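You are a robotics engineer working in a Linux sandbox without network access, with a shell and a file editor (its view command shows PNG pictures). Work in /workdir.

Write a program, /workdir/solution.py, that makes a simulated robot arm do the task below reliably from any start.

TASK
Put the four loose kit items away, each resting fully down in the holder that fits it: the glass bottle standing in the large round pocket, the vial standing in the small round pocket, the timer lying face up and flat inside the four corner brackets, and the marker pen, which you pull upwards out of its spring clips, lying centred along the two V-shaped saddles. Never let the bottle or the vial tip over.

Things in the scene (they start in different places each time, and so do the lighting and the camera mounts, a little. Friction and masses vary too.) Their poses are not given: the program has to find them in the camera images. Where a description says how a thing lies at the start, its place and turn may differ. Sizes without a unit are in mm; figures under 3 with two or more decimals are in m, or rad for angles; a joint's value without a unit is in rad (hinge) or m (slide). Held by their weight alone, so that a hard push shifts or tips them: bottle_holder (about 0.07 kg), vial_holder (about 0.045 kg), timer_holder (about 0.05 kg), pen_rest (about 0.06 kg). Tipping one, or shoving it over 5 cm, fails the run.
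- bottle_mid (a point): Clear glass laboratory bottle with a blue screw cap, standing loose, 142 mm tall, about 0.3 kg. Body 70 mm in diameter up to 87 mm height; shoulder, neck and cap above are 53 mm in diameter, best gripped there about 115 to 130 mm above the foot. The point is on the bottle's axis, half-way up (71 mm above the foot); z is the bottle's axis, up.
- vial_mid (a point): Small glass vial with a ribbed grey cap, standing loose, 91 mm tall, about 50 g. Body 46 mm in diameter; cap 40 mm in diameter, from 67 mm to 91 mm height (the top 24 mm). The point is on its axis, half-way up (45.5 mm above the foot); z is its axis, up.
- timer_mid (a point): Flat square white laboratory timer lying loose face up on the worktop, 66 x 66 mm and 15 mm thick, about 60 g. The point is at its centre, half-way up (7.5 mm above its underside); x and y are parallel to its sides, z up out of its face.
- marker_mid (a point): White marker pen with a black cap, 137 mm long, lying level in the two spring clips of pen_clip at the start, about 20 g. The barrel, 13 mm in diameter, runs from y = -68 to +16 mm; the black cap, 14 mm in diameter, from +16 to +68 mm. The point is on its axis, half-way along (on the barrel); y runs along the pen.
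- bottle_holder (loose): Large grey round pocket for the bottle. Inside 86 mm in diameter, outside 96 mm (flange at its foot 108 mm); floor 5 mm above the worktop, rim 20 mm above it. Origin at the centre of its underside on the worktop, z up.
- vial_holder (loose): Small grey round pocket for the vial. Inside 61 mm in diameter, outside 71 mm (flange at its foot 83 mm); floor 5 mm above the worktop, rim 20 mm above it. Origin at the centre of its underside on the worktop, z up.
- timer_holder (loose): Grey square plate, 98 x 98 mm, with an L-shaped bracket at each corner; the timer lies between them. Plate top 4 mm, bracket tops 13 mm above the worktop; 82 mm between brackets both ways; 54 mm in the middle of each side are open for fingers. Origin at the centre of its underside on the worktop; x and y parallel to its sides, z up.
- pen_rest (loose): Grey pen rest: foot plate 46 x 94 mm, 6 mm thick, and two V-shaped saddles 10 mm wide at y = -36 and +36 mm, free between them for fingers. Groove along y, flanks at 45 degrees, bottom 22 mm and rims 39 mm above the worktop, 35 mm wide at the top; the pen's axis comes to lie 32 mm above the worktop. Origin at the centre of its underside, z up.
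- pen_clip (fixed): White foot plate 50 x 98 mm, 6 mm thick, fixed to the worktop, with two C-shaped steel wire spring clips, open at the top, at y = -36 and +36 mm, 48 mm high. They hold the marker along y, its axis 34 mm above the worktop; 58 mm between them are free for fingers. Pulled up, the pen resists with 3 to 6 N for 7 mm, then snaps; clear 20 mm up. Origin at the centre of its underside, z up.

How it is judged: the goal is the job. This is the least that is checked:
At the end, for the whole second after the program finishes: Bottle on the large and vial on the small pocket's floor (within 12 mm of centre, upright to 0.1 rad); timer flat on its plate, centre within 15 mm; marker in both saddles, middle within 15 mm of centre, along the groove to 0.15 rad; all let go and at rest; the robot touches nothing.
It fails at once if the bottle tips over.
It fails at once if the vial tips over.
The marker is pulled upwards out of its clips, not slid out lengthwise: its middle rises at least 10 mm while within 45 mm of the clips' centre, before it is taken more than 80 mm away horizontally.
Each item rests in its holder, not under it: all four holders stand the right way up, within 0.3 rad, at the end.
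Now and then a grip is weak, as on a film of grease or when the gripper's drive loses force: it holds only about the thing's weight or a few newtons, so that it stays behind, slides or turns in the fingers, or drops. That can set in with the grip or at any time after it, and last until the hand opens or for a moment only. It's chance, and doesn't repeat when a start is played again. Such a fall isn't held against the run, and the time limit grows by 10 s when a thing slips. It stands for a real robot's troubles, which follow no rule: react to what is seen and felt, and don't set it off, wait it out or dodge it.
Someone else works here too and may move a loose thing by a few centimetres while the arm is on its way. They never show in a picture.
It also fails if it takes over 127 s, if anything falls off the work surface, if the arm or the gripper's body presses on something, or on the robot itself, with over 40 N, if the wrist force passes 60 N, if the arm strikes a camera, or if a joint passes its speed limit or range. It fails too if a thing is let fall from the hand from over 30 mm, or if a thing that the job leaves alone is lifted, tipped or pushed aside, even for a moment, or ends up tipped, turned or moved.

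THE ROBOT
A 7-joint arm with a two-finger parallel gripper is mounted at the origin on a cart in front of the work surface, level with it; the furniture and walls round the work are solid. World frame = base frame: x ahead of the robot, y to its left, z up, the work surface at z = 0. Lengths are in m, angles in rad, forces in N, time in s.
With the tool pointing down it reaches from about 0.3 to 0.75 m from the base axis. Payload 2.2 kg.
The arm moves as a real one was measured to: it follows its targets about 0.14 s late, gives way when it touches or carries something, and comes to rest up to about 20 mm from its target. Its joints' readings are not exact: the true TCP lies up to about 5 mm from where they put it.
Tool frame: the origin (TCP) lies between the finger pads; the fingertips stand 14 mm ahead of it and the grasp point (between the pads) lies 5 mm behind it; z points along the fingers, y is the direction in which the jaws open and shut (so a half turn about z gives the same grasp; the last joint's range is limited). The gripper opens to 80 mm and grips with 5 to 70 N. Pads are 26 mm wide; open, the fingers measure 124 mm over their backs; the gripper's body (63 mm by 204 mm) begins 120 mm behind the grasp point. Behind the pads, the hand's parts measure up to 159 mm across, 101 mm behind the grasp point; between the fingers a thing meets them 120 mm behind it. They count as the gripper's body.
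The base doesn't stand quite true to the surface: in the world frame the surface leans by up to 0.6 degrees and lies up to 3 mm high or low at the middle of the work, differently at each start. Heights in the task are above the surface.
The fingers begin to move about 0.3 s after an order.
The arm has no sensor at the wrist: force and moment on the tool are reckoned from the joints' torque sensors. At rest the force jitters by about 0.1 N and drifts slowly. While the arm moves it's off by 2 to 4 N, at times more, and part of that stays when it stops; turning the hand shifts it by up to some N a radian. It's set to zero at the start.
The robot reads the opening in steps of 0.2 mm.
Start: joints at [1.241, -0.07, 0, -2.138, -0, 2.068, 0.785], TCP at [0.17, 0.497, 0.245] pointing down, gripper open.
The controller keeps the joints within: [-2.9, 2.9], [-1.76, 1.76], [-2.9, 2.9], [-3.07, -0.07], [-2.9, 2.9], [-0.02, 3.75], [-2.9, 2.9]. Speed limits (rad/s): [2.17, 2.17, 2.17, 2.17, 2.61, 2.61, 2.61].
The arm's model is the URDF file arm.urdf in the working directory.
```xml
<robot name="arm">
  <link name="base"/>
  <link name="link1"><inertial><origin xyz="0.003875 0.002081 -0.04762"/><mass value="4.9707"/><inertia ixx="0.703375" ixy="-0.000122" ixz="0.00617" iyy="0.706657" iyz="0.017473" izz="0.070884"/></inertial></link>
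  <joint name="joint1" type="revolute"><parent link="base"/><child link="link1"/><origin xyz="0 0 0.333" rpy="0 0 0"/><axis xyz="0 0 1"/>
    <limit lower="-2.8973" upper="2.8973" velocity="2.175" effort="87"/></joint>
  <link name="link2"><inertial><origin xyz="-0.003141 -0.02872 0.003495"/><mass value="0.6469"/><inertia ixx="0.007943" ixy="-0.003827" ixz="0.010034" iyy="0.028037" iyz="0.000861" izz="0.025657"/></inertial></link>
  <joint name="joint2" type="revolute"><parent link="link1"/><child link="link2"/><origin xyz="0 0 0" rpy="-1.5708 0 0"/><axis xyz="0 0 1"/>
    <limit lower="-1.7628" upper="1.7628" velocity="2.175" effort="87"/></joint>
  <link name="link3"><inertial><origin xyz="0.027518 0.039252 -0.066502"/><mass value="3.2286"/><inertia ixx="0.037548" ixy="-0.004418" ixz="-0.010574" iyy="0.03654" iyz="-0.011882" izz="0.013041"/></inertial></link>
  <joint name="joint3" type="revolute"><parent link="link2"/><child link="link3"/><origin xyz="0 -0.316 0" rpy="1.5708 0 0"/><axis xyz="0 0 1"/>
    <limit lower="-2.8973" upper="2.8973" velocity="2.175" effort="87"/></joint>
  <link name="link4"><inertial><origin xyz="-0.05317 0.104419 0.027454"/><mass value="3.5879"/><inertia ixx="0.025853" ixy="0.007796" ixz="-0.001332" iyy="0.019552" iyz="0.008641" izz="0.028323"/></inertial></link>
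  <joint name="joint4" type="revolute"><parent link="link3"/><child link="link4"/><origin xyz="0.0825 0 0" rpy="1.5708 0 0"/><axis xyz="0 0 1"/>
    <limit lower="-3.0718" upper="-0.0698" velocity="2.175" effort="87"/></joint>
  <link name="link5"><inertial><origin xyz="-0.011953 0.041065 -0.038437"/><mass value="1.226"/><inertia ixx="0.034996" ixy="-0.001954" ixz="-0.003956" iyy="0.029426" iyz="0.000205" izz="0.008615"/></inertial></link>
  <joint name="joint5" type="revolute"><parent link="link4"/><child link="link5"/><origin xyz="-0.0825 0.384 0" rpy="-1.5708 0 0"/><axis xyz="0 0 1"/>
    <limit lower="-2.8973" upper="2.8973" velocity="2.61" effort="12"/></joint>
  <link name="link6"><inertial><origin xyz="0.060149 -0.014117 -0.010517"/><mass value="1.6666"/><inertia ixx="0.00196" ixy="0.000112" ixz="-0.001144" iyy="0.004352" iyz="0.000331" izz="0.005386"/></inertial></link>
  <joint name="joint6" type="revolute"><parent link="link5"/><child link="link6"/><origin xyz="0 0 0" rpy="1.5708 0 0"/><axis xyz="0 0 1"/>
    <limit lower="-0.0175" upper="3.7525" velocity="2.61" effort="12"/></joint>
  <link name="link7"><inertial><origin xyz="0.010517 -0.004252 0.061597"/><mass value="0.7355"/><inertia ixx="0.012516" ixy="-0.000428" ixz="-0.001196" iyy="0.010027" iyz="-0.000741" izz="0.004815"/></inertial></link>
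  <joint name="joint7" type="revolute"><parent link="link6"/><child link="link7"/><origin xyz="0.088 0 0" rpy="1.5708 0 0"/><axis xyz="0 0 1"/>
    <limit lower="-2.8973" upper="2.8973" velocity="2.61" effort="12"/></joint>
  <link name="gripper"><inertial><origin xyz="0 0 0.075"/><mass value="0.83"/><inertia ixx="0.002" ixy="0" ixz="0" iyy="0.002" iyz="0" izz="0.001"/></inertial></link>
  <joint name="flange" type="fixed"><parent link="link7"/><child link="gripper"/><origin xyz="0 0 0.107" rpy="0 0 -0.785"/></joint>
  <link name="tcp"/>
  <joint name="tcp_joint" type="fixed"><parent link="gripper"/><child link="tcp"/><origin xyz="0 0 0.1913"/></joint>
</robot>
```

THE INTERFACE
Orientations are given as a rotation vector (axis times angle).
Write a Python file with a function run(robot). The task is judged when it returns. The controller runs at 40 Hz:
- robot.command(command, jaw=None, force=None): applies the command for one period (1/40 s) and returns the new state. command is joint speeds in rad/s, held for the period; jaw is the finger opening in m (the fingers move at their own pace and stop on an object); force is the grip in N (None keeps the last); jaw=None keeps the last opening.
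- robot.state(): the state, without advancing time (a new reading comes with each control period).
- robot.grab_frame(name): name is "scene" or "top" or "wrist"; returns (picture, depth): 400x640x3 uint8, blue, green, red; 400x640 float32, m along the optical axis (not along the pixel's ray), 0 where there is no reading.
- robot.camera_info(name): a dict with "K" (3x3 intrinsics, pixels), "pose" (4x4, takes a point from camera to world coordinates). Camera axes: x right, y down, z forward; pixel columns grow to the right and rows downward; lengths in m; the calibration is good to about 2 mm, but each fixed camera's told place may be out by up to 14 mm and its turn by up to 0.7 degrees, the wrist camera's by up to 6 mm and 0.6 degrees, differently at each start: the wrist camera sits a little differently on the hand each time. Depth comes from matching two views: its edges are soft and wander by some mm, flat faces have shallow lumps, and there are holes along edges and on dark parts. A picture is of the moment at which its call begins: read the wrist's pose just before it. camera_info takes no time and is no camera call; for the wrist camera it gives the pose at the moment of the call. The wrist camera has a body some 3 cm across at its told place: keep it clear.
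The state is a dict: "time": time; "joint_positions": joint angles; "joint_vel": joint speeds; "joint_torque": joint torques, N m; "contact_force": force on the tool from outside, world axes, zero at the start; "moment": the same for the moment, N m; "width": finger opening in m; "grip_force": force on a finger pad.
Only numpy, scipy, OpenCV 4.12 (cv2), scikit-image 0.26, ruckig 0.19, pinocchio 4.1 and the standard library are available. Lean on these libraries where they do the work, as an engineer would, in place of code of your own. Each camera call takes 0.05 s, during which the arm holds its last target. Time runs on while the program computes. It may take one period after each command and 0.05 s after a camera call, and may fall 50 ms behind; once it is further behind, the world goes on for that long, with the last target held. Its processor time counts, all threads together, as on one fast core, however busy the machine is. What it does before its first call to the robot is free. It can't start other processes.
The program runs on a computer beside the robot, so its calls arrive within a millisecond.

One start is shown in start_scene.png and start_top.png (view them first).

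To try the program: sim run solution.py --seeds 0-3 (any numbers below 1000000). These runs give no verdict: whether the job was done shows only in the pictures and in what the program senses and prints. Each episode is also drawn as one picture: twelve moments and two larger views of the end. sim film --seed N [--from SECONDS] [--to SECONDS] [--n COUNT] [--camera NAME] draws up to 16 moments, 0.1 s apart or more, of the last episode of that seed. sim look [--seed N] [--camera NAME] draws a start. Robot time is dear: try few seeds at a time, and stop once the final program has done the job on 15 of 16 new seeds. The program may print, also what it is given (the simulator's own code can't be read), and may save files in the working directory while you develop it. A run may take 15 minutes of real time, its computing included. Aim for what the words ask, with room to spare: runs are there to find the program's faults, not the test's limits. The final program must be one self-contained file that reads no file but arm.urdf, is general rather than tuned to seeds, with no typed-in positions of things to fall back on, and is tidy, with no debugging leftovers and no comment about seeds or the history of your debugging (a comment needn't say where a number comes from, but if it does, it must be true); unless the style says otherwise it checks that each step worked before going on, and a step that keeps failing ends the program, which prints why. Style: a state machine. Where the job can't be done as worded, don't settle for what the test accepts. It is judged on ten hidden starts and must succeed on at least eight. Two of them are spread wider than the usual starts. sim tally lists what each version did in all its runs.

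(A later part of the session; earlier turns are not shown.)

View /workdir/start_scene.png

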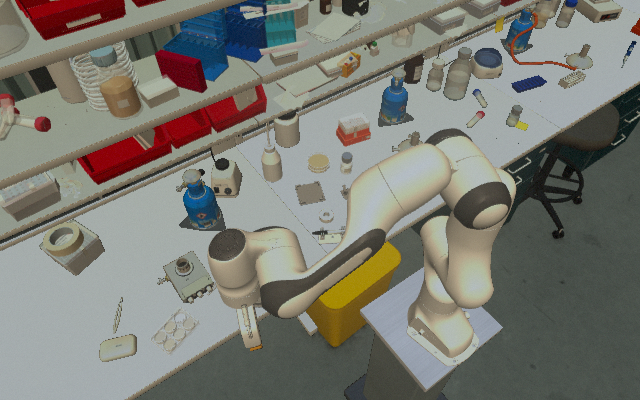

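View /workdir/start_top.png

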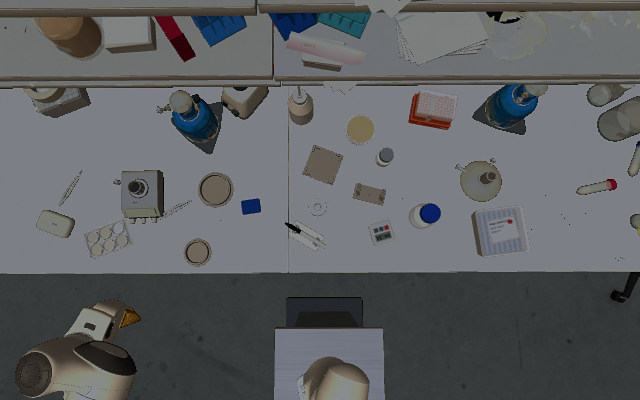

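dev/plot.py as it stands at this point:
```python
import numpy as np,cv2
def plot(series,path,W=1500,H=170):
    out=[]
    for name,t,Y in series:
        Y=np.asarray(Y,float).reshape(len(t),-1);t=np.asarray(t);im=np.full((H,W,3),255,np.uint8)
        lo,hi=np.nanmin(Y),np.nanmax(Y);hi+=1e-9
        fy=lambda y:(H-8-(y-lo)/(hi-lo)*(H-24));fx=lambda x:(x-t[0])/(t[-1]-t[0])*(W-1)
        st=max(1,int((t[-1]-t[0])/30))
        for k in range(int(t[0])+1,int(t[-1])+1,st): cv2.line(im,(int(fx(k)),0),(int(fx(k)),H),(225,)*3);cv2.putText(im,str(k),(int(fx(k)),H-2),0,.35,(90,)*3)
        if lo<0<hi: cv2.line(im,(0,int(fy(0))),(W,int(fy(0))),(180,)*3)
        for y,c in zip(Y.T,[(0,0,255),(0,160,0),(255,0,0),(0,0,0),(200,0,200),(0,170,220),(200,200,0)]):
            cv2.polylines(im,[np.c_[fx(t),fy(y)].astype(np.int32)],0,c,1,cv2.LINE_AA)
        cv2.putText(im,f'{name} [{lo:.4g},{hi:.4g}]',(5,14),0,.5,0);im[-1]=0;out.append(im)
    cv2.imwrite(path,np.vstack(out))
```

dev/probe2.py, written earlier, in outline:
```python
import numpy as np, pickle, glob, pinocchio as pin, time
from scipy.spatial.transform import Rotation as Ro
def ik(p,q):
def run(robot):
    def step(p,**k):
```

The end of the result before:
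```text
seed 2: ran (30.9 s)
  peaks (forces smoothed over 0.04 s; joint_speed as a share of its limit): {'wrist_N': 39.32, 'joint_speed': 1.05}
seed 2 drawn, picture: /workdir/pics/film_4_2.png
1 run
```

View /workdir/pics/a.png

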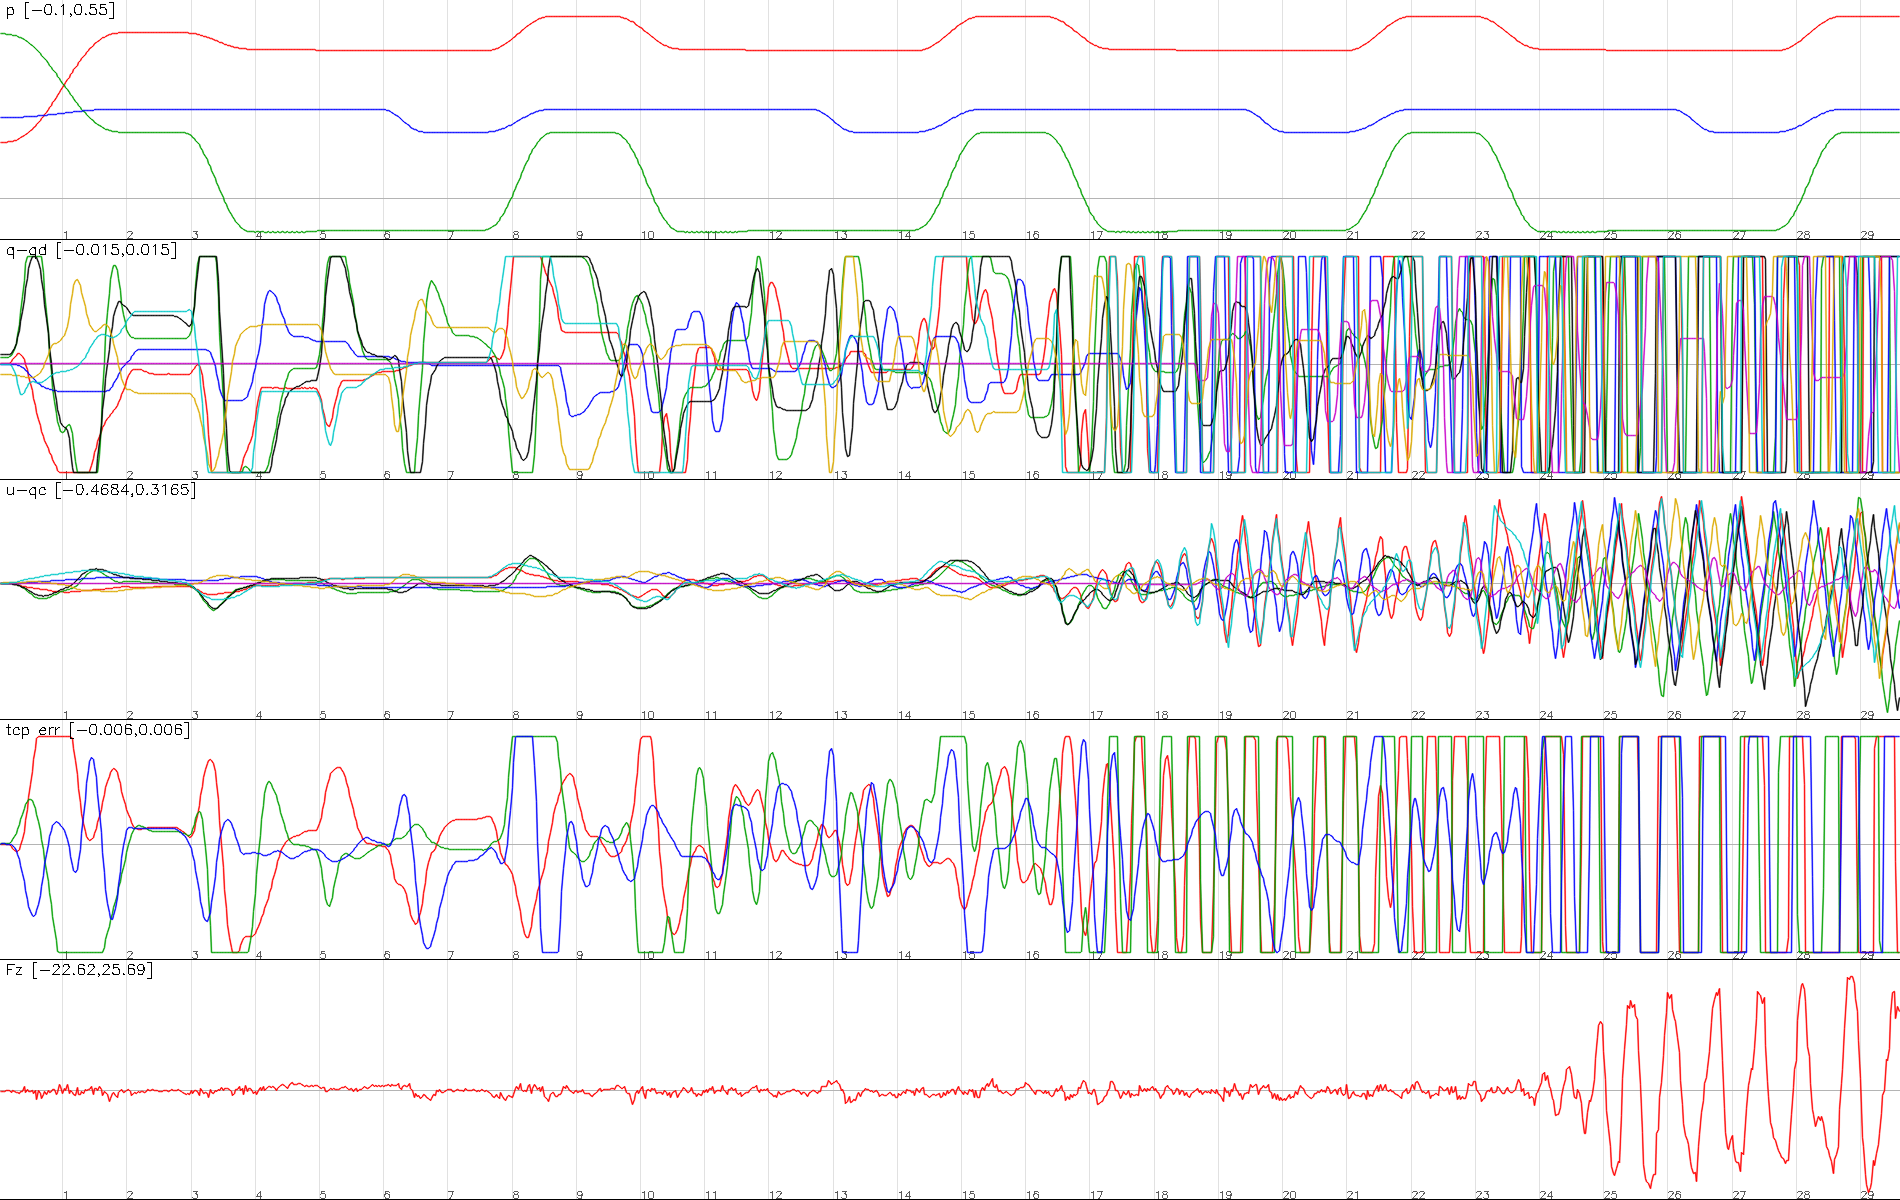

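```bash
cd /workdir; cat > dev/sysid.py <<'E'
import numpy as np,pickle,pinocchio as pin
np.set_printoptions(precision=2,suppress=True,linewidth=200)
m=pin.buildModelFromUrdf('arm.urdf');dd=m.createData();F=m.getFrameId('tcp');G=m.getFrameId('gripper')
l2=pickle.load(open('data/probe2.pkl','rb'));l1=pickle.load(open('data/probe.pkl','rb'))[0]
for name,logs in (('p2',[[(a[2],a[1]) for a in l2[:940]]]),('both',[l1,[(a[2],a[1]) for a in l2[:940]]])):
 for fr in (F,G):
  for dl in (0,.015,.03,.045,.06):
    A=[];b=[]
    for log in logs:
        t=np.array([s['time'] for _,s in log]);u=np.array([a for a,_ in log]);q=np.array([s['joint_positions'] for _,s in log])
        v=np.gradient(q,t,axis=0);a=np.gradient(v,t,axis=0);ud=np.array([np.interp(t-dl,t,u[:,j]) for j in range(7)]).T
        for i in range(3,len(t)-3):
            J=pin.computeFrameJacobian(m,dd,q[i],fr,pin.LOCAL_WORLD_ALIGNED);e=ud[i]-q[i]
            tau=pin.rnea(m,dd,q[i],v[i],a[i]).copy()-pin.rnea(m,dd,q[i],0*v[i],0*v[i])
            R=np.c_[np.diag(e),J[:3].T@J[:3]@e,J[3:].T@J[3:]@e,-np.diag(v[i]),-J[:3].T@J[:3]@v[i],-J[3:].T@J[3:]@v[i],-np.diag(np.sign(v[i])),-np.diag(a[i])]
            ok=(np.abs(v[i-1:i+2]).min(0)>.02)&(v[i-1]*v[i+1]>0);A.append(R[ok]);b.append(tau[ok])
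    A=np.vstack(A);b=np.concatenate(b)
    # scale fixed by Kx=750
    y=b-750*A[:,7];B=np.delete(A,7,1);c=np.linalg.lstsq(B,y,rcond=None)[0];r=(y-B@c).std();c=np.insert(c,7,750)
    c2=np.linalg.lstsq(A,b,rcond=None)[0]
    print(name,fr,dl,'%.3f'%r,'K',c[:9],'D',c[9:18],'f',c[18:25],'A',c[25:],c2[7].round())
E
python dev/sysid.py
```

```text
p2 19 0 3.013 K [-191.14  -16.15 -197.8     2.71  744.41  153.47  -59.93  750.    -64.26] D [-26.99  -6.75 -12.01   5.76  98.53  18.53  -6.78  92.84 -10.45] f [-0.66 -0.   -2.3   1.15 17.87  1.94 -2.04] A [-1.47 -0.65 -1.45  0.89  4.54  0.84 -0.48] 324.0
p2 19 0.015 2.305 K [-170.76  -20.32 -161.19    1.6   673.01  140.16  -48.78  750.    -58.24] D [-24.21  -6.7  -13.77   4.42  91.82  15.89  -5.05  91.98  -8.29] f [-0.54 -0.04 -1.32  1.05 16.85  1.84 -1.77] A [-1.15 -0.64 -1.02  0.62  2.65  0.52 -0.27] 350.0
p2 19 0.03 1.850 K [-139.66  -32.57 -143.52    2.97  540.79  108.89  -15.06  750.    -28.91] D [-19.99  -7.27 -15.41   3.02  72.73  11.29  -1.47  90.97  -3.22] f [-0.62 -0.11 -0.59  0.82 14.63  1.67 -0.71] A [-0.75 -0.66 -0.78  0.35  1.02  0.17 -0.02] 395.0
p2 19 0.045 1.744 K [-131.04  -42.42 -111.42    2.42  386.95   73.1    -1.46  750.      3.76] D [-17.02  -7.1  -12.59   1.36  45.42   6.57  -0.35  87.46   1.31] f [-1.21 -0.11  0.21  0.59 11.97  1.41 -0.09] A [-0.63 -0.62 -0.62  0.08 -0.01 -0.12  0.  ] 497.0
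p2 19 0.06 2.140 K [-151.76  -32.86   -4.37  -12.3   349.41   70.65   -8.05  750.    -16.21] D [-15.72  -5.58  -0.05  -0.53  27.09   5.32  -0.63  77.91  -0.46] f [-1.77  0.02  1.3   0.52 11.39  1.02 -0.52] A [-0.81 -0.52 -0.55 -0.18 -0.58 -0.21  0.04] 544.0
p2 17 0 2.871 K [-195.58  -46.82 -324.96   19.83  290.17   75.84  -72.66  750.    -80.05] D [-29.81 -10.69 -23.52   7.45  45.73   9.89  -8.29 104.81 -12.77] f [-1.07 -0.02 -3.42  1.31  5.37  0.12 -2.53] A [-1.54 -0.63 -2.51  0.68  1.71  0.28 -0.58] 333.0
p2 17 0.015 2.081 K [-178.99  -49.16 -277.81   14.95  272.65   72.43  -63.38  750.    -77.09] D [-27.12 -10.54 -26.92   5.82  40.59   8.95  -6.59 102.79 -10.86] f [-0.97 -0.03 -2.28  1.11  5.56  0.11 -2.33] A [-1.26 -0.61 -1.83  0.37  1.03  0.21 -0.35] 367.0
p2 17 0.03 1.578 K [-149.3   -60.9  -239.01   16.95  201.27   57.26  -24.85  750.    -47.72] D [-22.64 -11.15 -27.76   4.95  27.57   6.63  -2.36  99.65  -5.55] f [-1.01 -0.08 -1.35  0.85  4.59  0.22 -1.15] A [-0.86 -0.63 -1.27  0.13  0.36  0.1  -0.04] 428.0
p2 17 0.045 1.470 K [-136.72  -73.69 -194.54   20.84  104.53   34.93   -4.06  750.     -8.52] D [-18.96 -11.24 -23.98   4.06  12.3    3.78  -0.49  94.82  -0.04] f [-1.55 -0.09 -0.42  0.61  2.91  0.3  -0.29] A [-0.68 -0.63 -0.87 -0.08 -0.03 -0.03  0.02] 557.0
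p2 17 0.06 1.954 K [-154.08  -68.05  -75.75   11.55  107.73   37.56   -8.4   750.    -20.15] D [-16.96  -9.63  -9.45   2.62   7.5    3.52  -0.61  84.25  -0.82] f [-2.13 -0.    0.79  0.55  3.14  0.17 -0.58] A [-0.81 -0.56 -0.63 -0.3  -0.19 -0.04  0.05] 639.0
both 19 0 2.550 K [-210.82  -23.9  -208.55    0.21  725.39  152.07  -50.71  750.    -57.98] D [-29.89  -8.07 -15.99   4.76  97.55  18.2   -5.9   96.61  -9.11] f [-0.63  0.27 -1.29  1.04 17.49  2.27 -1.78] A [-1.7  -0.71 -1.51  0.83  4.48  0.91 -0.4 ] 315.0
both 19 0.015 1.949 K [-182.52  -30.62 -173.2    -2.02  651.23  139.42  -39.02  750.    -48.91] D [-25.89  -8.33 -16.41   3.42  89.77  15.48  -4.1   93.94  -6.82] f [-0.42  0.08 -0.93  0.9  16.4   2.17 -1.43] A [-1.25 -0.73 -1.07  0.54  2.59  0.58 -0.21] 346.0
both 19 0.03 1.551 K [-135.54  -43.18 -153.09   -3.47  526.65  112.17  -10.66  750.    -21.71] D [-19.56  -8.93 -16.29   1.84  71.37  11.29  -1.06  91.11  -2.46] f [-0.49 -0.17 -0.71  0.67 14.27  2.   -0.5 ] A [-0.69 -0.75 -0.83  0.27  1.    0.23 -0.01] 406.0
both 19 0.045 1.493 K [-141.    -52.01 -120.74   -7.37  393.99   85.65    1.03  750.      1.84] D [-17.96  -8.77 -12.49   0.1   46.34   7.48  -0.14  86.19   0.58] f [-1.23 -0.33 -0.42  0.47 11.96  1.77  0.04] A [-0.69 -0.71 -0.68  0.01 -0.   -0.06  0.01] 503.0
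both 19 0.06 1.837 K [-166.65  -44.48  -32.41  -18.38  354.66   87.69   -2.76  750.    -16.63] D [-17.26  -7.33  -1.68  -1.13  27.96   6.34  -0.22  76.5   -1.16] f [-1.68 -0.24  0.13  0.41 11.29  1.59 -0.3 ] A [-0.86 -0.62 -0.63 -0.21 -0.57 -0.15  0.04] 521.0
both 17 0 2.447 K [-214.99  -57.84 -333.39   21.78  275.3    75.02  -62.67  750.    -72.44] D [-32.72 -12.77 -27.29   7.5   43.55   9.7   -7.31 107.95 -11.34] f [-0.95  0.17 -2.36  1.13  5.16  0.37 -2.21] A [-1.76 -0.77 -2.53  0.68  1.63  0.34 -0.5 ] 324.0
both 17 0.015 1.795 K [-193.47  -63.14 -288.73   17.37  249.18   70.82  -51.25  750.    -64.7 ] D [-29.18 -12.82 -29.37   5.97  37.43   8.6   -5.38 104.24  -9.02] f [-0.79  0.03 -1.85  0.92  5.12  0.39 -1.88] A [-1.38 -0.77 -1.86  0.37  0.95  0.25 -0.28] 360.0
both 17 0.03 1.360 K [-147.87  -74.63 -249.55   17.02  179.12   55.91  -18.24  750.    -36.03] D [-22.59 -13.17 -28.6    4.76  25.18   6.38  -1.73  99.54  -4.23] f [-0.8  -0.17 -1.46  0.69  4.07  0.44 -0.84] A [-0.81 -0.77 -1.31  0.11  0.33  0.12 -0.03] 434.0
both 17 0.045 1.295 K [-147.89  -84.7  -205.21   16.18  101.29   38.46   -1.07  750.     -6.62] D [-20.11 -12.9  -23.83   3.42  12.63   4.13  -0.25  93.44  -0.34] f [-1.48 -0.32 -1.05  0.49  2.66  0.44 -0.12] A [-0.73 -0.74 -0.92 -0.12 -0.01 -0.01  0.02] 554.0
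both 17 0.06 1.708 K [-171.26  -78.9  -103.2     8.94  107.02   43.52   -3.05  750.    -19.46] D [-18.79 -11.1  -10.78   2.39   8.33   3.95  -0.21  82.58  -1.42] f [-1.95 -0.25 -0.39  0.45  2.89  0.38 -0.34] A [-0.88 -0.66 -0.72 -0.31 -0.17 -0.02  0.05] 598.0
```

```bash
cd /workdir; cat > dev/sysid.py <<'E'
import numpy as np,pickle,pinocchio as pin
from plot import plot
np.set_printoptions(precision=2,suppress=True,linewidth=200)
m=pin.buildModelFromUrdf('arm.urdf');dd=m.createData();F=m.getFrameId('tcp');G=m.getFrameId('gripper')
l2=pickle.load(open('data/probe2.pkl','rb'));l1=pickle.load(open('data/probe.pkl','rb'))[0]
Kq=np.array([40,30,50,25,35,25,10.]);Dq=np.array([4,6,5,5,3,2,1.])
for name,logs in (('p1',[l1]),('p2',[[(a[2],a[1]) for a in l2[:940]]])):
 for fr in (F,G):
  for kx in (400,750):
   for dl in (.015,.03,.045):
    A=[];b=[]
    for log in logs:
        t=np.array([s['time'] for _,s in log]);u=np.array([a for a,_ in log]);q=np.array([s['joint_positions'] for _,s in log])
        v=np.gradient(q,t,axis=0);a=np.gradient(v,t,axis=0);ud=np.array([np.interp(t-dl,t,u[:,j]) for j in range(7)]).T
        for i in range(3,len(t)-3):
            J=pin.computeFrameJacobian(m,dd,q[i],fr,pin.LOCAL_WORLD_ALIGNED);e=ud[i]-q[i]
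            tau=pin.rnea(m,dd,q[i],v[i],a[i]).copy()-pin.rnea(m,dd,q[i],0*v[i],0*v[i])
            tau=tau-Kq*e-kx*J[:3].T@J[:3]@e-15*J[3:].T@J[3:]@e
            R=np.c_[-np.diag(v[i]),-J[:3].T@J[:3]@v[i],-J[3:].T@J[3:]@v[i],-np.diag(np.sign(v[i])),-np.diag(a[i])]
            ok=(np.abs(v[i-1:i+2]).min(0)>.02)&(v[i-1]*v[i+1]>0);A.append(R[ok]);b.append(tau[ok])
    A=np.vstack(A);b=np.concatenate(b)
    c=np.linalg.lstsq(A,b,rcond=None)[0];r=(b-A@c).std()
    print(name,fr,kx,dl,'%.3f'%r,'D',c[:9],'f',c[9:16],'A',c[16:])
E
python dev/sysid.py
```

```text
p1 19 400 0.015 0.553 D [ 5.62  5.41  5.74  8.27  0.    1.48  0.99 36.24  2.12] f [0.97 1.03 0.83 0.75 0.   0.88 0.4 ] A [0.3  0.12 0.08 0.47 0.   0.05 0.05]
p1 19 400 0.03 0.551 D [ 5.15  5.28 16.42  8.15  0.    1.09  0.84 31.35  1.9 ] f [0.81 0.97 0.25 0.7  0.   0.9  0.4 ] A [ 0.06 -0.02 -0.4   0.29  0.    0.05  0.02]
p1 19 400 0.045 0.558 D [ 4.65  5.11 25.97  7.98  0.    0.69  0.7  26.3   1.67] f [ 0.67  0.9  -0.25  0.65  0.    0.91  0.4 ] A [-0.16 -0.15 -0.81  0.12  0.    0.04 -0.01]
p1 19 750 0.015 1.011 D [  4.61   4.74 -36.24  10.35  -0.     0.41   1.06  75.65   2.05] f [ 1.57  1.57  3.09  1.15 -0.    1.25  0.4 ] A [ 1.33  0.82  2.95  0.82  0.   -0.13  0.05]
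p1 19 750 0.03 0.973 D [  4.19   4.77 -17.28  10.36  -0.    -0.05   0.92  66.38   1.82] f [ 1.3   1.46  2.05  1.07 -0.    1.29  0.39] A [ 0.94  0.64  2.06  0.55  0.   -0.11  0.02]
p1 19 750 0.045 0.954 D [ 3.73  4.76 -0.33 10.29 -0.   -0.51  0.77 56.82  1.59] f [1.07 1.35 1.14 0.99 0.   1.32 0.39] A [ 0.59  0.46  1.31  0.28  0.   -0.08 -0.01]
p1 17 400 0.015 0.618 D [ 5.79  7.54  7.01  6.04  0.    2.47  0.98 35.19  2.14] f [ 1.02  1.34  0.98  0.72 -0.    0.43  0.4 ] A [0.32 0.38 0.2  0.23 0.   0.07 0.05]
p1 17 400 0.03 0.617 D [ 5.36  7.44 17.48  5.89  0.    2.11  0.83 30.17  1.91] f [ 0.86  1.27  0.42  0.68 -0.    0.44  0.4 ] A [ 0.08  0.2  -0.27  0.1   0.    0.06  0.02]
p1 17 400 0.045 0.624 D [ 4.89  7.3  26.89  5.7   0.    1.74  0.69 25.02  1.68] f [ 0.73  1.21 -0.08  0.64 -0.    0.44  0.4 ] A [-0.14  0.02 -0.68 -0.02  0.    0.05 -0.01]
p1 17 750 0.015 1.095 D [  4.96   8.35 -35.     6.65  -0.     2.12   1.03  73.54   2.07] f [1.67 2.16 3.37 1.08 0.   0.43 0.4 ] A [ 1.37  1.31  3.26  0.39  0.   -0.1   0.05]
p1 17 750 0.03 1.065 D [  4.6    8.45 -16.41   6.6   -0.     1.72   0.89  64.03   1.85] f [1.41 2.04 2.37 1.01 0.   0.44 0.4 ] A [ 0.97  1.03  2.38  0.2   0.   -0.08  0.02]
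p1 17 750 0.045 1.051 D [ 4.19  8.49  0.28  6.5   0.    1.32  0.75 54.27  1.62] f [ 1.18  1.93  1.49  0.95 -0.    0.45  0.39] A [ 0.63  0.77  1.62  0.03  0.   -0.07 -0.01]
p2 19 400 0.015 1.105 D [ 4.6   4.06  4.14  7.26  8.77  1.17  1.13 36.24  1.68] f [1.15 1.24 0.76 0.72 4.64 0.46 0.45] A [ 0.37  0.11  0.29  0.47 -0.3   0.05  0.05]
p2 19 400 0.03 1.087 D [ 5.41  4.32  3.86  6.06  5.66  1.46  0.81 38.95  2.2 ] f [0.24 1.16 1.09 0.68 4.52 0.52 0.38] A [ 0.14  0.01 -0.02  0.3  -0.42 -0.03  0.04]
p2 19 400 0.045 1.645 D [ 6.18  4.48  2.83  5.04  1.39  1.54  0.51 39.62  2.52] f [-0.52  1.09  1.42  0.66  4.37  0.54  0.34] A [-0.12 -0.11 -0.39  0.13 -0.49 -0.09  0.02]
p2 19 750 0.015 3.622 D [ 0.03  3.33 16.04  8.87 19.83 -0.12  1.14 76.44  1.6 ] f [ 2.83  1.49 -0.48  1.05  8.11  0.35  0.46] A [ 1.28  0.61  1.24  0.79 -0.63 -0.06  0.04]
p2 19 750 0.03 2.737 D [ 1.45  3.96 14.7   6.95 12.67  0.6   0.72 80.77  2.63] f [1.32 1.37 0.17 0.99 7.91 0.44 0.33] A [ 0.92  0.49  0.75  0.52 -0.83 -0.15  0.04]
p2 19 750 0.045 2.444 D [ 2.95  4.42 12.4   5.39  3.9   1.    0.34 81.31  3.3 ] f [0.04 1.29 0.81 0.94 7.61 0.48 0.26] A [ 0.52  0.36  0.19  0.25 -0.91 -0.23  0.04]
p2 17 400 0.015 0.805 D [ 4.71  5.88  6.59  6.37  3.76  2.26  1.09 36.13  1.84] f [1.1  1.63 0.56 0.6  1.01 0.49 0.43] A [0.41 0.45 0.41 0.22 0.09 0.09 0.05]
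p2 17 400 0.03 0.865 D [ 5.41  5.75  5.91  5.47  3.05  2.34  0.78 39.56  2.35] f [0.15 1.53 0.91 0.53 1.18 0.51 0.36] A [0.17 0.3  0.07 0.09 0.   0.04 0.04]
p2 17 400 0.045 1.559 D [ 6.07  5.62  4.42  4.66  1.8   2.29  0.49 40.96  2.63] f [-0.64  1.44  1.26  0.48  1.33  0.51  0.33] A [-0.09  0.13 -0.31 -0.05 -0.06 -0.01  0.03]
p2 17 750 0.015 3.495 D [ 0.48  6.23 20.51  7.67  7.08  1.62  1.07 74.94  1.93] f [ 2.78  2.23 -0.79  0.85  1.67  0.35  0.43] A [ 1.36  1.25  1.46  0.33 -0.03  0.02  0.05]
p2 17 750 0.03 2.579 D [ 1.73  6.17 18.49  6.29  4.69  1.97  0.66 80.52  2.91] f [ 1.19  2.08 -0.12  0.73  1.98  0.37  0.3 ] A [ 0.99  1.03  0.93  0.13 -0.14 -0.03  0.05]
p2 17 750 0.045 2.300 D [ 3.07  6.14 15.36  5.09  1.81  2.14  0.29 82.32  3.54] f [-0.16  1.95  0.56  0.64  2.21  0.37  0.23] A [ 0.57  0.79  0.31 -0.07 -0.21 -0.07  0.04]
```

```bash
cd /workdir; cat > dev/armsim.py <<'E'
import numpy as np,pinocchio as pin,sys
from scipy.spatial.transform import Rotation as Ro
from probe2 import ik,m,dd,F
G=m.getFrameId('gripper')
Kq=np.array([40,30,50,25,35,25,10.]);Dq=np.array([4.5,6,5.5,5.5,3,2,1.]);f0=np.array([1,1.35,.9,.7,1,.45,.4]);Ar=np.array([.3,.35,.25,.18,.06,.06,.05])
Kx=np.array([400]*3+[15]*3);Dx=np.array([37]*3+[2]*3)
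class Sim:
    def __init__(s,q,f,dl=4): s.q=q.copy();s.v=np.zeros(7);s.u=q.copy();s.buf=[q.copy()]*dl;s.f=f;s.tf=np.zeros(7)
    def step(s,v):
        s.u=s.u+v/40;h=.005
        J=pin.computeFrameJacobian(m,dd,s.q,G,pin.LOCAL_WORLD_ALIGNED);K=np.diag(Kq)+J.T*Kx@J;D=np.diag(Dq)+J.T*Dx@J
        M=pin.crba(m,dd,s.q);M=np.triu(M)+np.triu(M,1).T+np.diag(Ar);W=np.linalg.inv(M+h*D)*h
        for k in range(5):
            s.buf.append(s.u);u=s.buf.pop(0)
            v=s.v+W@(K@(u-s.q)-D@s.v+s.tf)
            for it in range(3):
                for j in range(7):
                    n=min(s.f[j],max(-s.f[j],s.tf[j]-v[j]/W[j,j]));v+=W[:,j]*(n-s.tf[j]);s.tf[j]=n
            s.v=v;s.q=s.q+h*v
        return s.q
def fk(q): pin.framesForwardKinematics(m,dd,q);return dd.oMf[F].translation.copy()
q0=np.array([0,0,0,-2.1,0,2.1,.8]);p=np.array([.5,.2,.2,0]);q0=ik(p,ik(p,q0));Q=[q0];tag=[0]
for g,T,hold,k in [([.42,-.1,.12,.5],1.5,.6,0),([.425,-.104,.12,.5],.3,.4,0),([.425,-.104,.02,.5],1.3,.4,1),([.425,-.104,.1,.5],.8,0,1),([.62,.1,.1,-1],1.6,.6,0),([.57,.1,.06,-1],.7,.4,0),([.57,.1,.03,-1],1.,.4,1)]:
    g=np.array(g);n=int(T*40)
    for i in range(1,n+1): u=i/n;Q.append(ik(p+(g-p)*(10*u**3-15*u**4+6*u**5),Q[-1]));tag.append(k)
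    for i in range(int(hold*40)): Q.append(Q[-1]);tag.append(2 if i>hold*40-4 else k)
    p=g
Q=np.array(Q);tag=np.array(tag)
def trial(kp,ki,ff,v0,ke,a,lead,f,dl=4,fm=0):
    s=Sim(Q[0],f,dl);I=np.zeros(7);mq=Q[0].copy();q=Q[0];E=[];vp=0
    for i in range(len(Q)):
        mq=mq+(Q[max(i-2,0)]-mq)*a;e=mq-q;vr=(Q[i]-Q[max(i-1,0)])*40
        J=pin.computeFrameJacobian(m,dd,Q[i],G,pin.LOCAL_WORLD_ALIGNED);K=np.diag(Kq)+J.T*Kx@J;D=np.diag(Dq)+J.T*Dx@J
        I=np.clip(I+ki*e/40,-.06,.06)
        u=Q[i]+kp*e+I+np.linalg.solve(K,ff*f0*np.tanh((vr+ke*e)/v0)+lead*D@vr)-lead*(1/a-1)/40*vr
        q=s.step((u-s.u)*40);E.append(np.r_[fk(q)-fk(mq),np.abs(q-mq)[4:].max()])
    E=np.array(E);l=np.hypot(E[:,0],E[:,1])
    return np.array([l[tag==0].max(),l[tag==1].max(),abs(E[tag==1,2]).max(),np.linalg.norm(E[tag==2,:3],axis=1).max(),E[tag==2,3].max()])*1e3
if __name__=='__main__':
  np.set_printoptions(precision=1,suppress=True,linewidth=200)
  for P in [(0,0,0,1,0,.25,0),(1,5,0,1,0,.25,0),(.7,4,0,1,0,.25,0),(2,10,0,1,0,.25,0)]+[(kp,ki,ff,v0,ke,.25,lead) for kp,ki in((.3,2),(.7,3)) for ff in (.7,.9) for v0,ke in((.02,0),(.02,3),(.03,10)) for lead in (0,1)]:
    print(P,*[trial(*P,f0*k,dl) for k,dl in ((1,4),(.7,6),(1.3,4))])
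E
cd dev; time python armsim.py
```

```text
(0, 0, 0, 1, 0, 0.25, 0) [12.   5.7 13.1  5.6 19. ] [12.9  4.7 13.2  5.  12.6] [13.   6.7 14.7  7.9 25.7]
(1, 5, 0, 1, 0, 0.25, 0) [12.3  2.6 12.9  3.6  4.5] [12.8  3.  13.9  3.9  6.8] [12.2  2.5 13.4  3.6  6.9]
(0.7, 4, 0, 1, 0, 0.25, 0) [12.7  3.3 13.7  4.1  5.4] [13.4  3.1 14.8  4.3  9.3] [12.6  3.4 14.1  4.2  8. ]
(2, 10, 0, 1, 0, 0.25, 0) [12.4  2.9 12.   1.9  3.3] [13.3  2.6 12.3  6.   4. ] [12.7  3.4 12.   2.5  4. ]
(0.3, 2, 0.7, 0.02, 0, 0.25, 0) [13.3  3.5 12.   6.6  5.3] [13.9  2.5 12.6  5.  16.4] [13.   4.3 11.7  7.2  7.6]
(0.3, 2, 0.7, 0.02, 0, 0.25, 1) [14.9  3.3 10.9  3.7 14.8] [14.5  1.9 12.3  2.7 10.7] [14.5  3.6 10.1  4.1 15.1]
(0.3, 2, 0.7, 0.02, 3, 0.25, 0) [13.2  3.4 11.6  4.5  2.5] [13.8  2.3 12.1  3.3  7.2] [13.   4.7 11.3  5.2  4.8]
(0.3, 2, 0.7, 0.02, 3, 0.25, 1) [14.9  2.1 10.9  3.1 10.4] [14.4  1.5 12.1  2.7  7. ] [14.5  2.7 10.   3.5 10.7]
(0.3, 2, 0.7, 0.03, 10, 0.25, 0) [13.1  2.9 10.8  3.1  2.9] [13.5  3.3 11.8  3.8  4.6] [12.8  2.9 11.1  3.3  5.2]
(0.3, 2, 0.7, 0.03, 10, 0.25, 1) [14.8  2.1  9.9  2.6  8.9] [14.1  1.9 11.3  1.6  5.3] [14.4  2.   9.   3.   9.5]
(0.3, 2, 0.9, 0.02, 0, 0.25, 0) [13.4  3.2 12.2  6.6  4.4] [13.9  2.5 12.8  4.4 15.7] [13.2  3.7 12.   7.2  6.3]
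(0.3, 2, 0.9, 0.02, 0, 0.25, 1) [15.2  3.5 11.5  3.9 16.1] [14.7  1.6 12.5  3.9 12.3] [14.8  3.8 10.5  4.1 16.4]
(0.3, 2, 0.9, 0.02, 3, 0.25, 0) [13.3  3.3 11.6  4.2  2.4] [13.8  1.9 12.2  2.9  6. ] [13.1  4.1 11.5  4.5  4. ]
(0.3, 2, 0.9, 0.02, 3, 0.25, 1) [15.2  2.2 11.3  3.2 10.4] [14.6  1.6 12.2  2.7  7.4] [14.8  2.3 10.5  3.2 10.7]
(0.3, 2, 0.9, 0.03, 10, 0.25, 0) [13.2  2.9 10.6  2.5  2.5] [13.4  3.5 11.6  2.5  2.9] [12.9  2.5 10.8  2.5  4.6]
(0.3, 2, 0.9, 0.03, 10, 0.25, 1) [15.   2.4 10.3  2.4  8.7] [14.3  2.4 11.4  1.7  5.2] [14.6  2.3  9.4  2.6  9.2]
(0.7, 3, 0.7, 0.02, 0, 0.25, 0) [12.4  2.5 12.   4.7  2.7] [12.7  1.6 13.2  3.1  7.4] [12.2  3.4 12.1  5.2  4.8]
(0.7, 3, 0.7, 0.02, 0, 0.25, 1) [13.4  2.4 10.3  3.4  9.8] [13.1  2.  11.4  2.6  7.8] [13.1  3.1  9.8  3.8  9.9]
(0.7, 3, 0.7, 0.02, 3, 0.25, 0) [12.2  3.  11.8  3.   2.4] [12.5  2.1 12.8  2.5  3.8] [12.1  3.9 11.8  3.6  3.7]
(0.7, 3, 0.7, 0.02, 3, 0.25, 1) [13.4  1.7 10.4  2.1  6.7] [13.1  1.1 11.5  1.8  4.9] [13.1  2.2 10.1  2.3  6.8]
(0.7, 3, 0.7, 0.03, 10, 0.25, 0) [12.1  2.6 11.3  1.5  2.8] [12.4  2.3 12.7  1.6  3. ] [11.9  2.9 11.3  2.1  4.7]
(0.7, 3, 0.7, 0.03, 10, 0.25, 1) [13.3  1.5 10.2  1.7  5.7] [12.9  1.3 11.2  1.2  3.8] [13.   1.8  9.9  1.9  5.8]
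(0.7, 3, 0.9, 0.02, 0, 0.25, 0) [12.5  2.4 12.   4.6  3.3] [12.7  2.  13.2  2.6  6.9] [12.3  3.1 12.1  5.2  4.3]
(0.7, 3, 0.9, 0.02, 0, 0.25, 1) [13.6  2.4 10.4  3.5 10.8] [13.3  2.1 11.4  2.9  9.6] [13.3  3.  10.   3.8 11.1]
(0.7, 3, 0.9, 0.02, 3, 0.25, 0) [12.3  2.9 11.7  2.9  2.6] [12.5  1.9 12.7  2.3  2.6] [12.2  3.7 11.8  3.1  3.2]
(0.7, 3, 0.9, 0.02, 3, 0.25, 1) [13.6  1.6 10.5  2.2  7. ] [13.3  1.2 11.6  1.9  5.2] [13.3  2.  10.3  2.3  7.1]
(0.7, 3, 0.9, 0.03, 10, 0.25, 0) [12.1  2.5 10.9  1.3  2.6] [12.3  2.3 12.1  1.1  3.5] [12.   2.8 11.1  2.   3.9]
(0.7, 3, 0.9, 0.03, 10, 0.25, 1) [13.5  1.6 10.3  1.8  5.8] [13.1  1.7 11.2  1.2  3.9] [13.2  1.7 10.1  1.9  5.9]

real	0m9.183s
user	0m9.733s
sys	0m0.044s
```

```bash
cd /workdir/dev; sed -i 's/def trial(kp,ki,ff,v0,ke,a,lead,f,dl=4,fm=0)/def trial(kp,ki,ff,v0,ke,a,lead,nd,f,dl=4)/; s/Q\[max(i-2,0)\]/Q[max(i-nd,0)]/; s/q=s.step((u-s.u)\*40);E.append(np.r_\[fk(q)-fk(mq),np.abs(q-mq)\[4:\].max()\])/E.append(np.r_[fk(q)-fk(mq),np.abs(q-mq)[4:].max()]);q=s.step((u-s.u)*40)/' armsim.py
cat > t.py <<'E'
from armsim import *
np.set_printoptions(precision=1,suppress=True,linewidth=200)
for P in [(1,5,0,1,0,.25,0,2)]+[(kp,ki,ff,v0,ke,a,lead,nd) for kp,ki in((.5,2.5),) for ff in (.8,) for v0,ke in((.02,5),(.03,10)) for lead in (0,1) for a in (.25,.2) for nd in (1,2)]:
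    print(P,*[trial(*P,f0*k,dl) for k,dl in ((1,4),(.6,7),(1.3,4))])
E
python t.py
```

```text
(1, 5, 0, 1, 0, 0.25, 0, 2) [ 8.   2.6 11.1  3.6  4.5] [ 9.1  2.8 13.   3.9  7.3] [ 8.8  2.5 12.7  3.6  6.9]
(0.5, 2.5, 0.8, 0.02, 5, 0.25, 0, 1) [12.3  2.7 12.3  4.6  6.4] [14.   2.  14.   2.3 13. ] [13.4  3.6 13.5  4.7  5.1]
(0.5, 2.5, 0.8, 0.02, 5, 0.25, 0, 2) [ 8.6  2.7 10.   3.   2.4] [ 9.8  1.9 10.8  2.4  3.9] [11.1  3.5 11.1  3.7  3.6]
(0.5, 2.5, 0.8, 0.02, 5, 0.2, 0, 1) [ 9.3  2.7 11.2  2.7  3.3] [10.5  1.8 12.1  2.2  3. ] [11.8  3.4 11.9  3.   5. ]
(0.5, 2.5, 0.8, 0.02, 5, 0.2, 0, 2) [7.  2.6 9.7 2.3 4.9] [ 7.7  1.8 10.4  1.8  4.1] [ 9.3  3.1 10.4  2.6  6.3]
(0.5, 2.5, 0.8, 0.02, 5, 0.25, 1, 1) [ 8.1  1.4 10.2  1.3  2.7] [ 8.1  1.4 12.5  1.4  2.4] [10.5  2.  10.   1.9  2.9]
(0.5, 2.5, 0.8, 0.02, 5, 0.25, 1, 2) [5.8 1.6 8.6 2.5 7.5] [ 6.1  1.4 10.5  2.1  4.5] [7.9 1.9 8.3 2.7 7.7]
(0.5, 2.5, 0.8, 0.02, 5, 0.2, 1, 1) [ 8.7  1.4 10.3  1.4  3.4] [ 8.9  1.4 12.2  1.4  3.2] [11.   1.8 10.4  1.7  4.8]
(0.5, 2.5, 0.8, 0.02, 5, 0.2, 1, 2) [6.3 1.6 8.8 2.3 8.6] [ 7.   1.1 10.4  1.8  4.4] [8.4 2.  8.4 2.6 8.8]
(0.5, 2.5, 0.8, 0.03, 10, 0.25, 0, 1) [12.2  2.5 14.   3.1  6.7] [14.   3.2 14.3  3.7 10.1] [13.3  2.5 16.3  3.5  4.9]
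(0.5, 2.5, 0.8, 0.03, 10, 0.25, 0, 2) [10.   2.2 12.3  1.5  2.6] [ 9.8  2.8 11.2  2.   4.4] [11.   2.  14.8  2.   4.7]
(0.5, 2.5, 0.8, 0.03, 10, 0.2, 0, 1) [ 9.8  2.3 12.7  1.7  3.9] [10.4  2.8 12.1  1.4  3.3] [11.4  2.5 15.2  2.1  5.3]
(0.5, 2.5, 0.8, 0.03, 10, 0.2, 0, 2) [7.1 2.1 9.  2.1 4.5] [ 7.5  2.5 10.3  1.8  2. ] [ 8.8  2.3 11.4  2.4  5.9]
(0.5, 2.5, 0.8, 0.03, 10, 0.25, 1, 1) [7.5 1.5 9.7 1.  2.4] [ 8.   1.5 11.9  1.3  3.3] [10.3  1.7 11.8  1.4  3.7]
(0.5, 2.5, 0.8, 0.03, 10, 0.25, 1, 2) [5.6 1.6 8.1 2.1 7.1] [6.2 1.6 9.8 1.7 3.6] [7.8 1.8 8.3 2.2 7.3]
(0.5, 2.5, 0.8, 0.03, 10, 0.2, 1, 1) [8.2 1.7 9.7 1.1 3.1] [ 8.8  2.  11.7  1.3  1.7] [10.5  1.7 11.9  1.4  4.3]
(0.5, 2.5, 0.8, 0.03, 10, 0.2, 1, 2) [6.3 1.8 8.1 2.  8.1] [7.1 1.7 9.8 1.9 4.3] [8.1 1.8 8.2 2.3 8.4]
```

```bash
cd /workdir; cat > dev/v6.py <<'E'
import numpy as np,pickle,cv2
log,fr=pickle.load(open('data/probe.pkl','rb'))
FR=[fr[3],fr[7],fr[14]]+[(lambda D:D['wrist']+(D['state'],))(pickle.load(open('data/start_1.pkl','rb')))]
o=[]
for info,im,d,s in FR:
    f=im.astype(np.float32);c=(f[...,2]-f[...,0])/(f.sum(-1)+1)
    a=im[210:280,255:445];b=cv2.cvtColor(np.clip(c*500,0,255).astype(np.uint8),cv2.COLOR_GRAY2BGR)[210:280,255:445]
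    o.append(np.hstack([cv2.resize(x,None,fx=5,fy=5,interpolation=0) for x in (a,b)]))
cv2.imwrite('pics/a.png',np.vstack(o))
E
python dev/v6.py
```

View /workdir/pics/a.png

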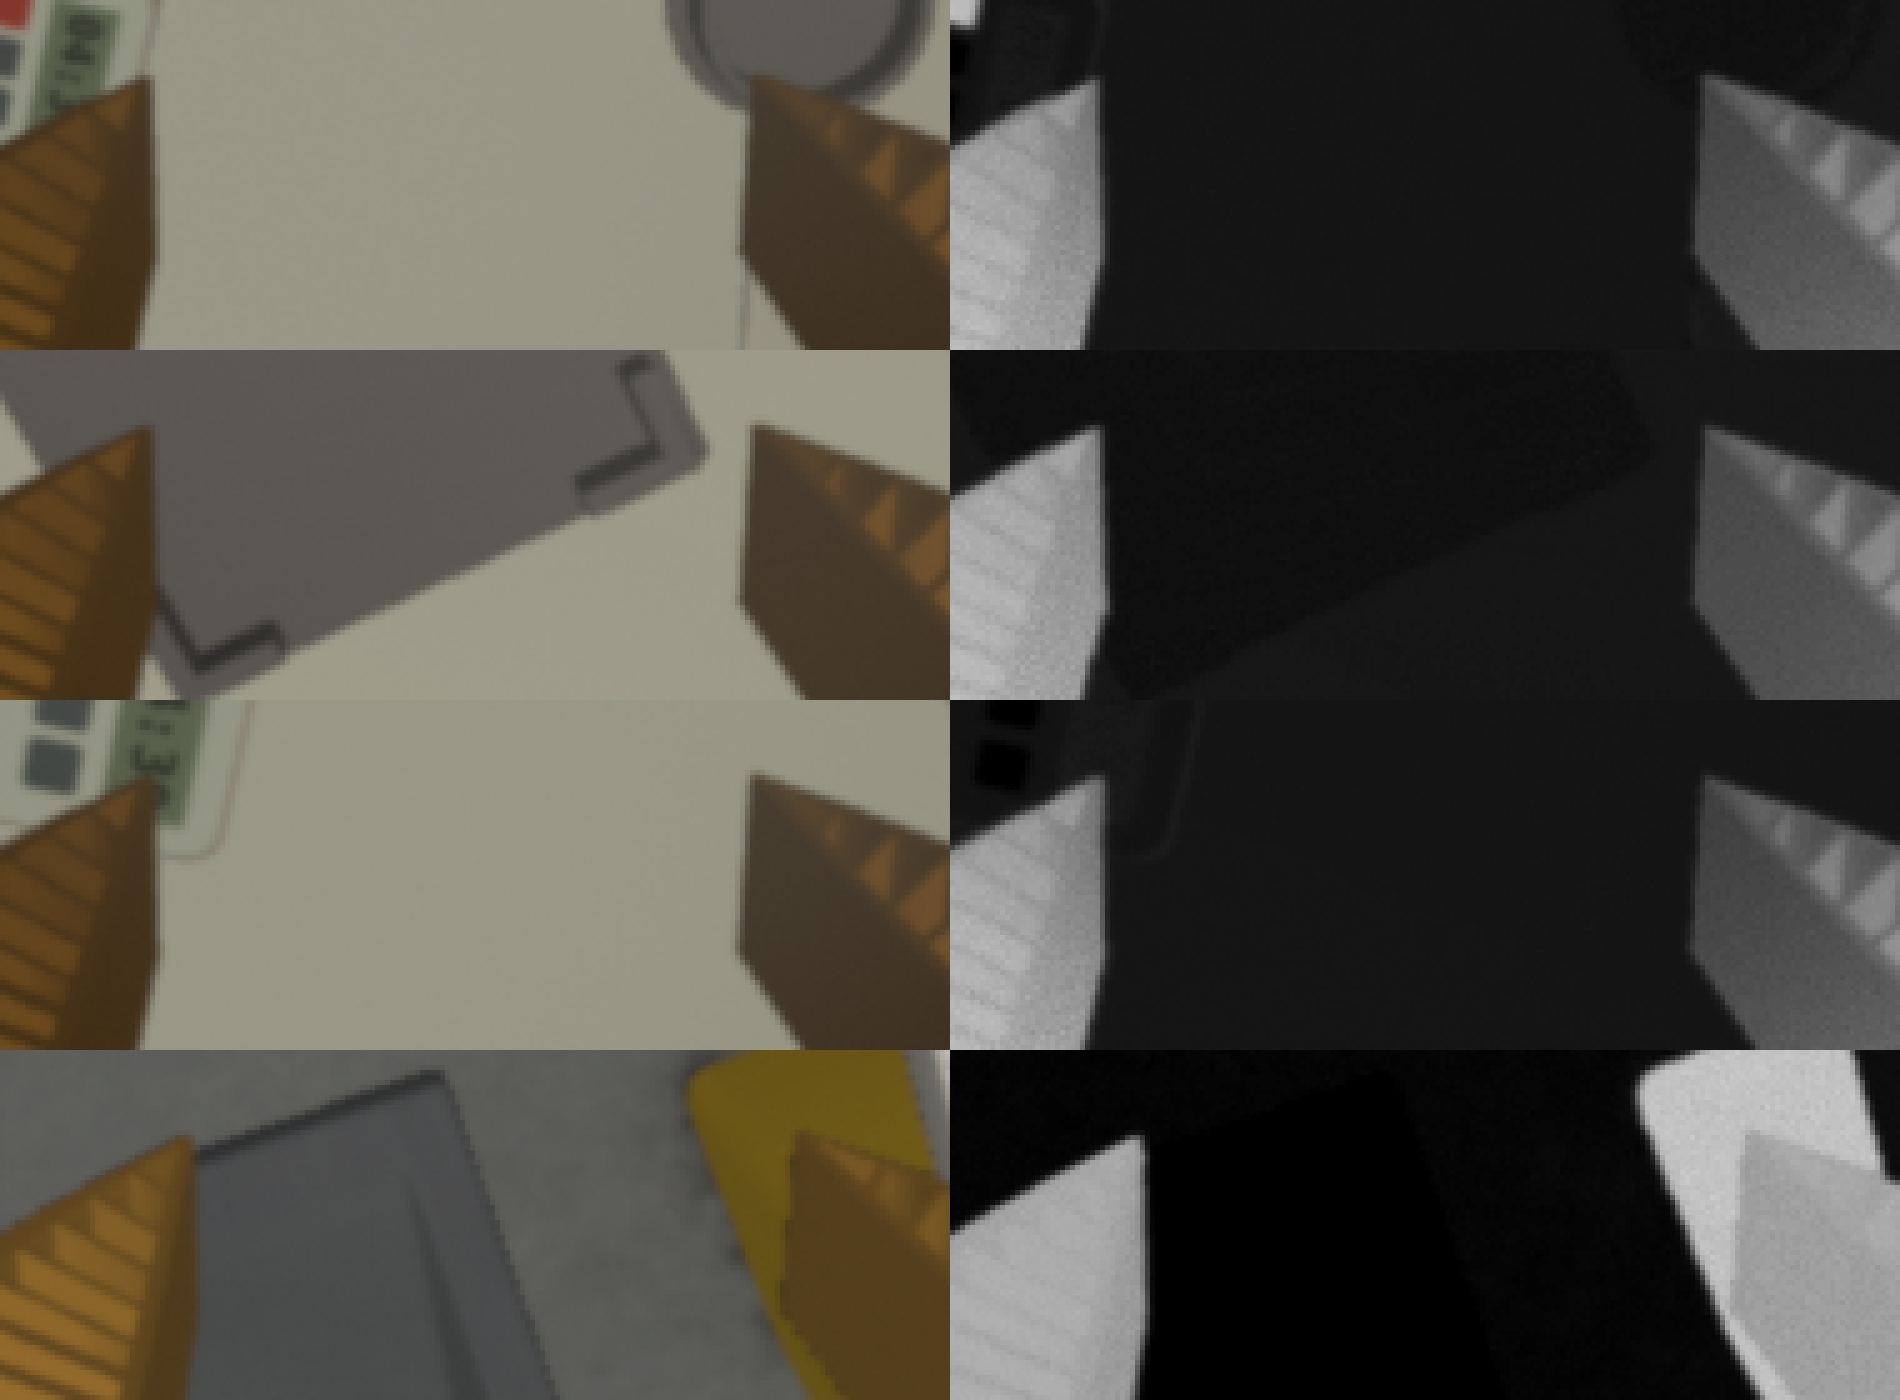

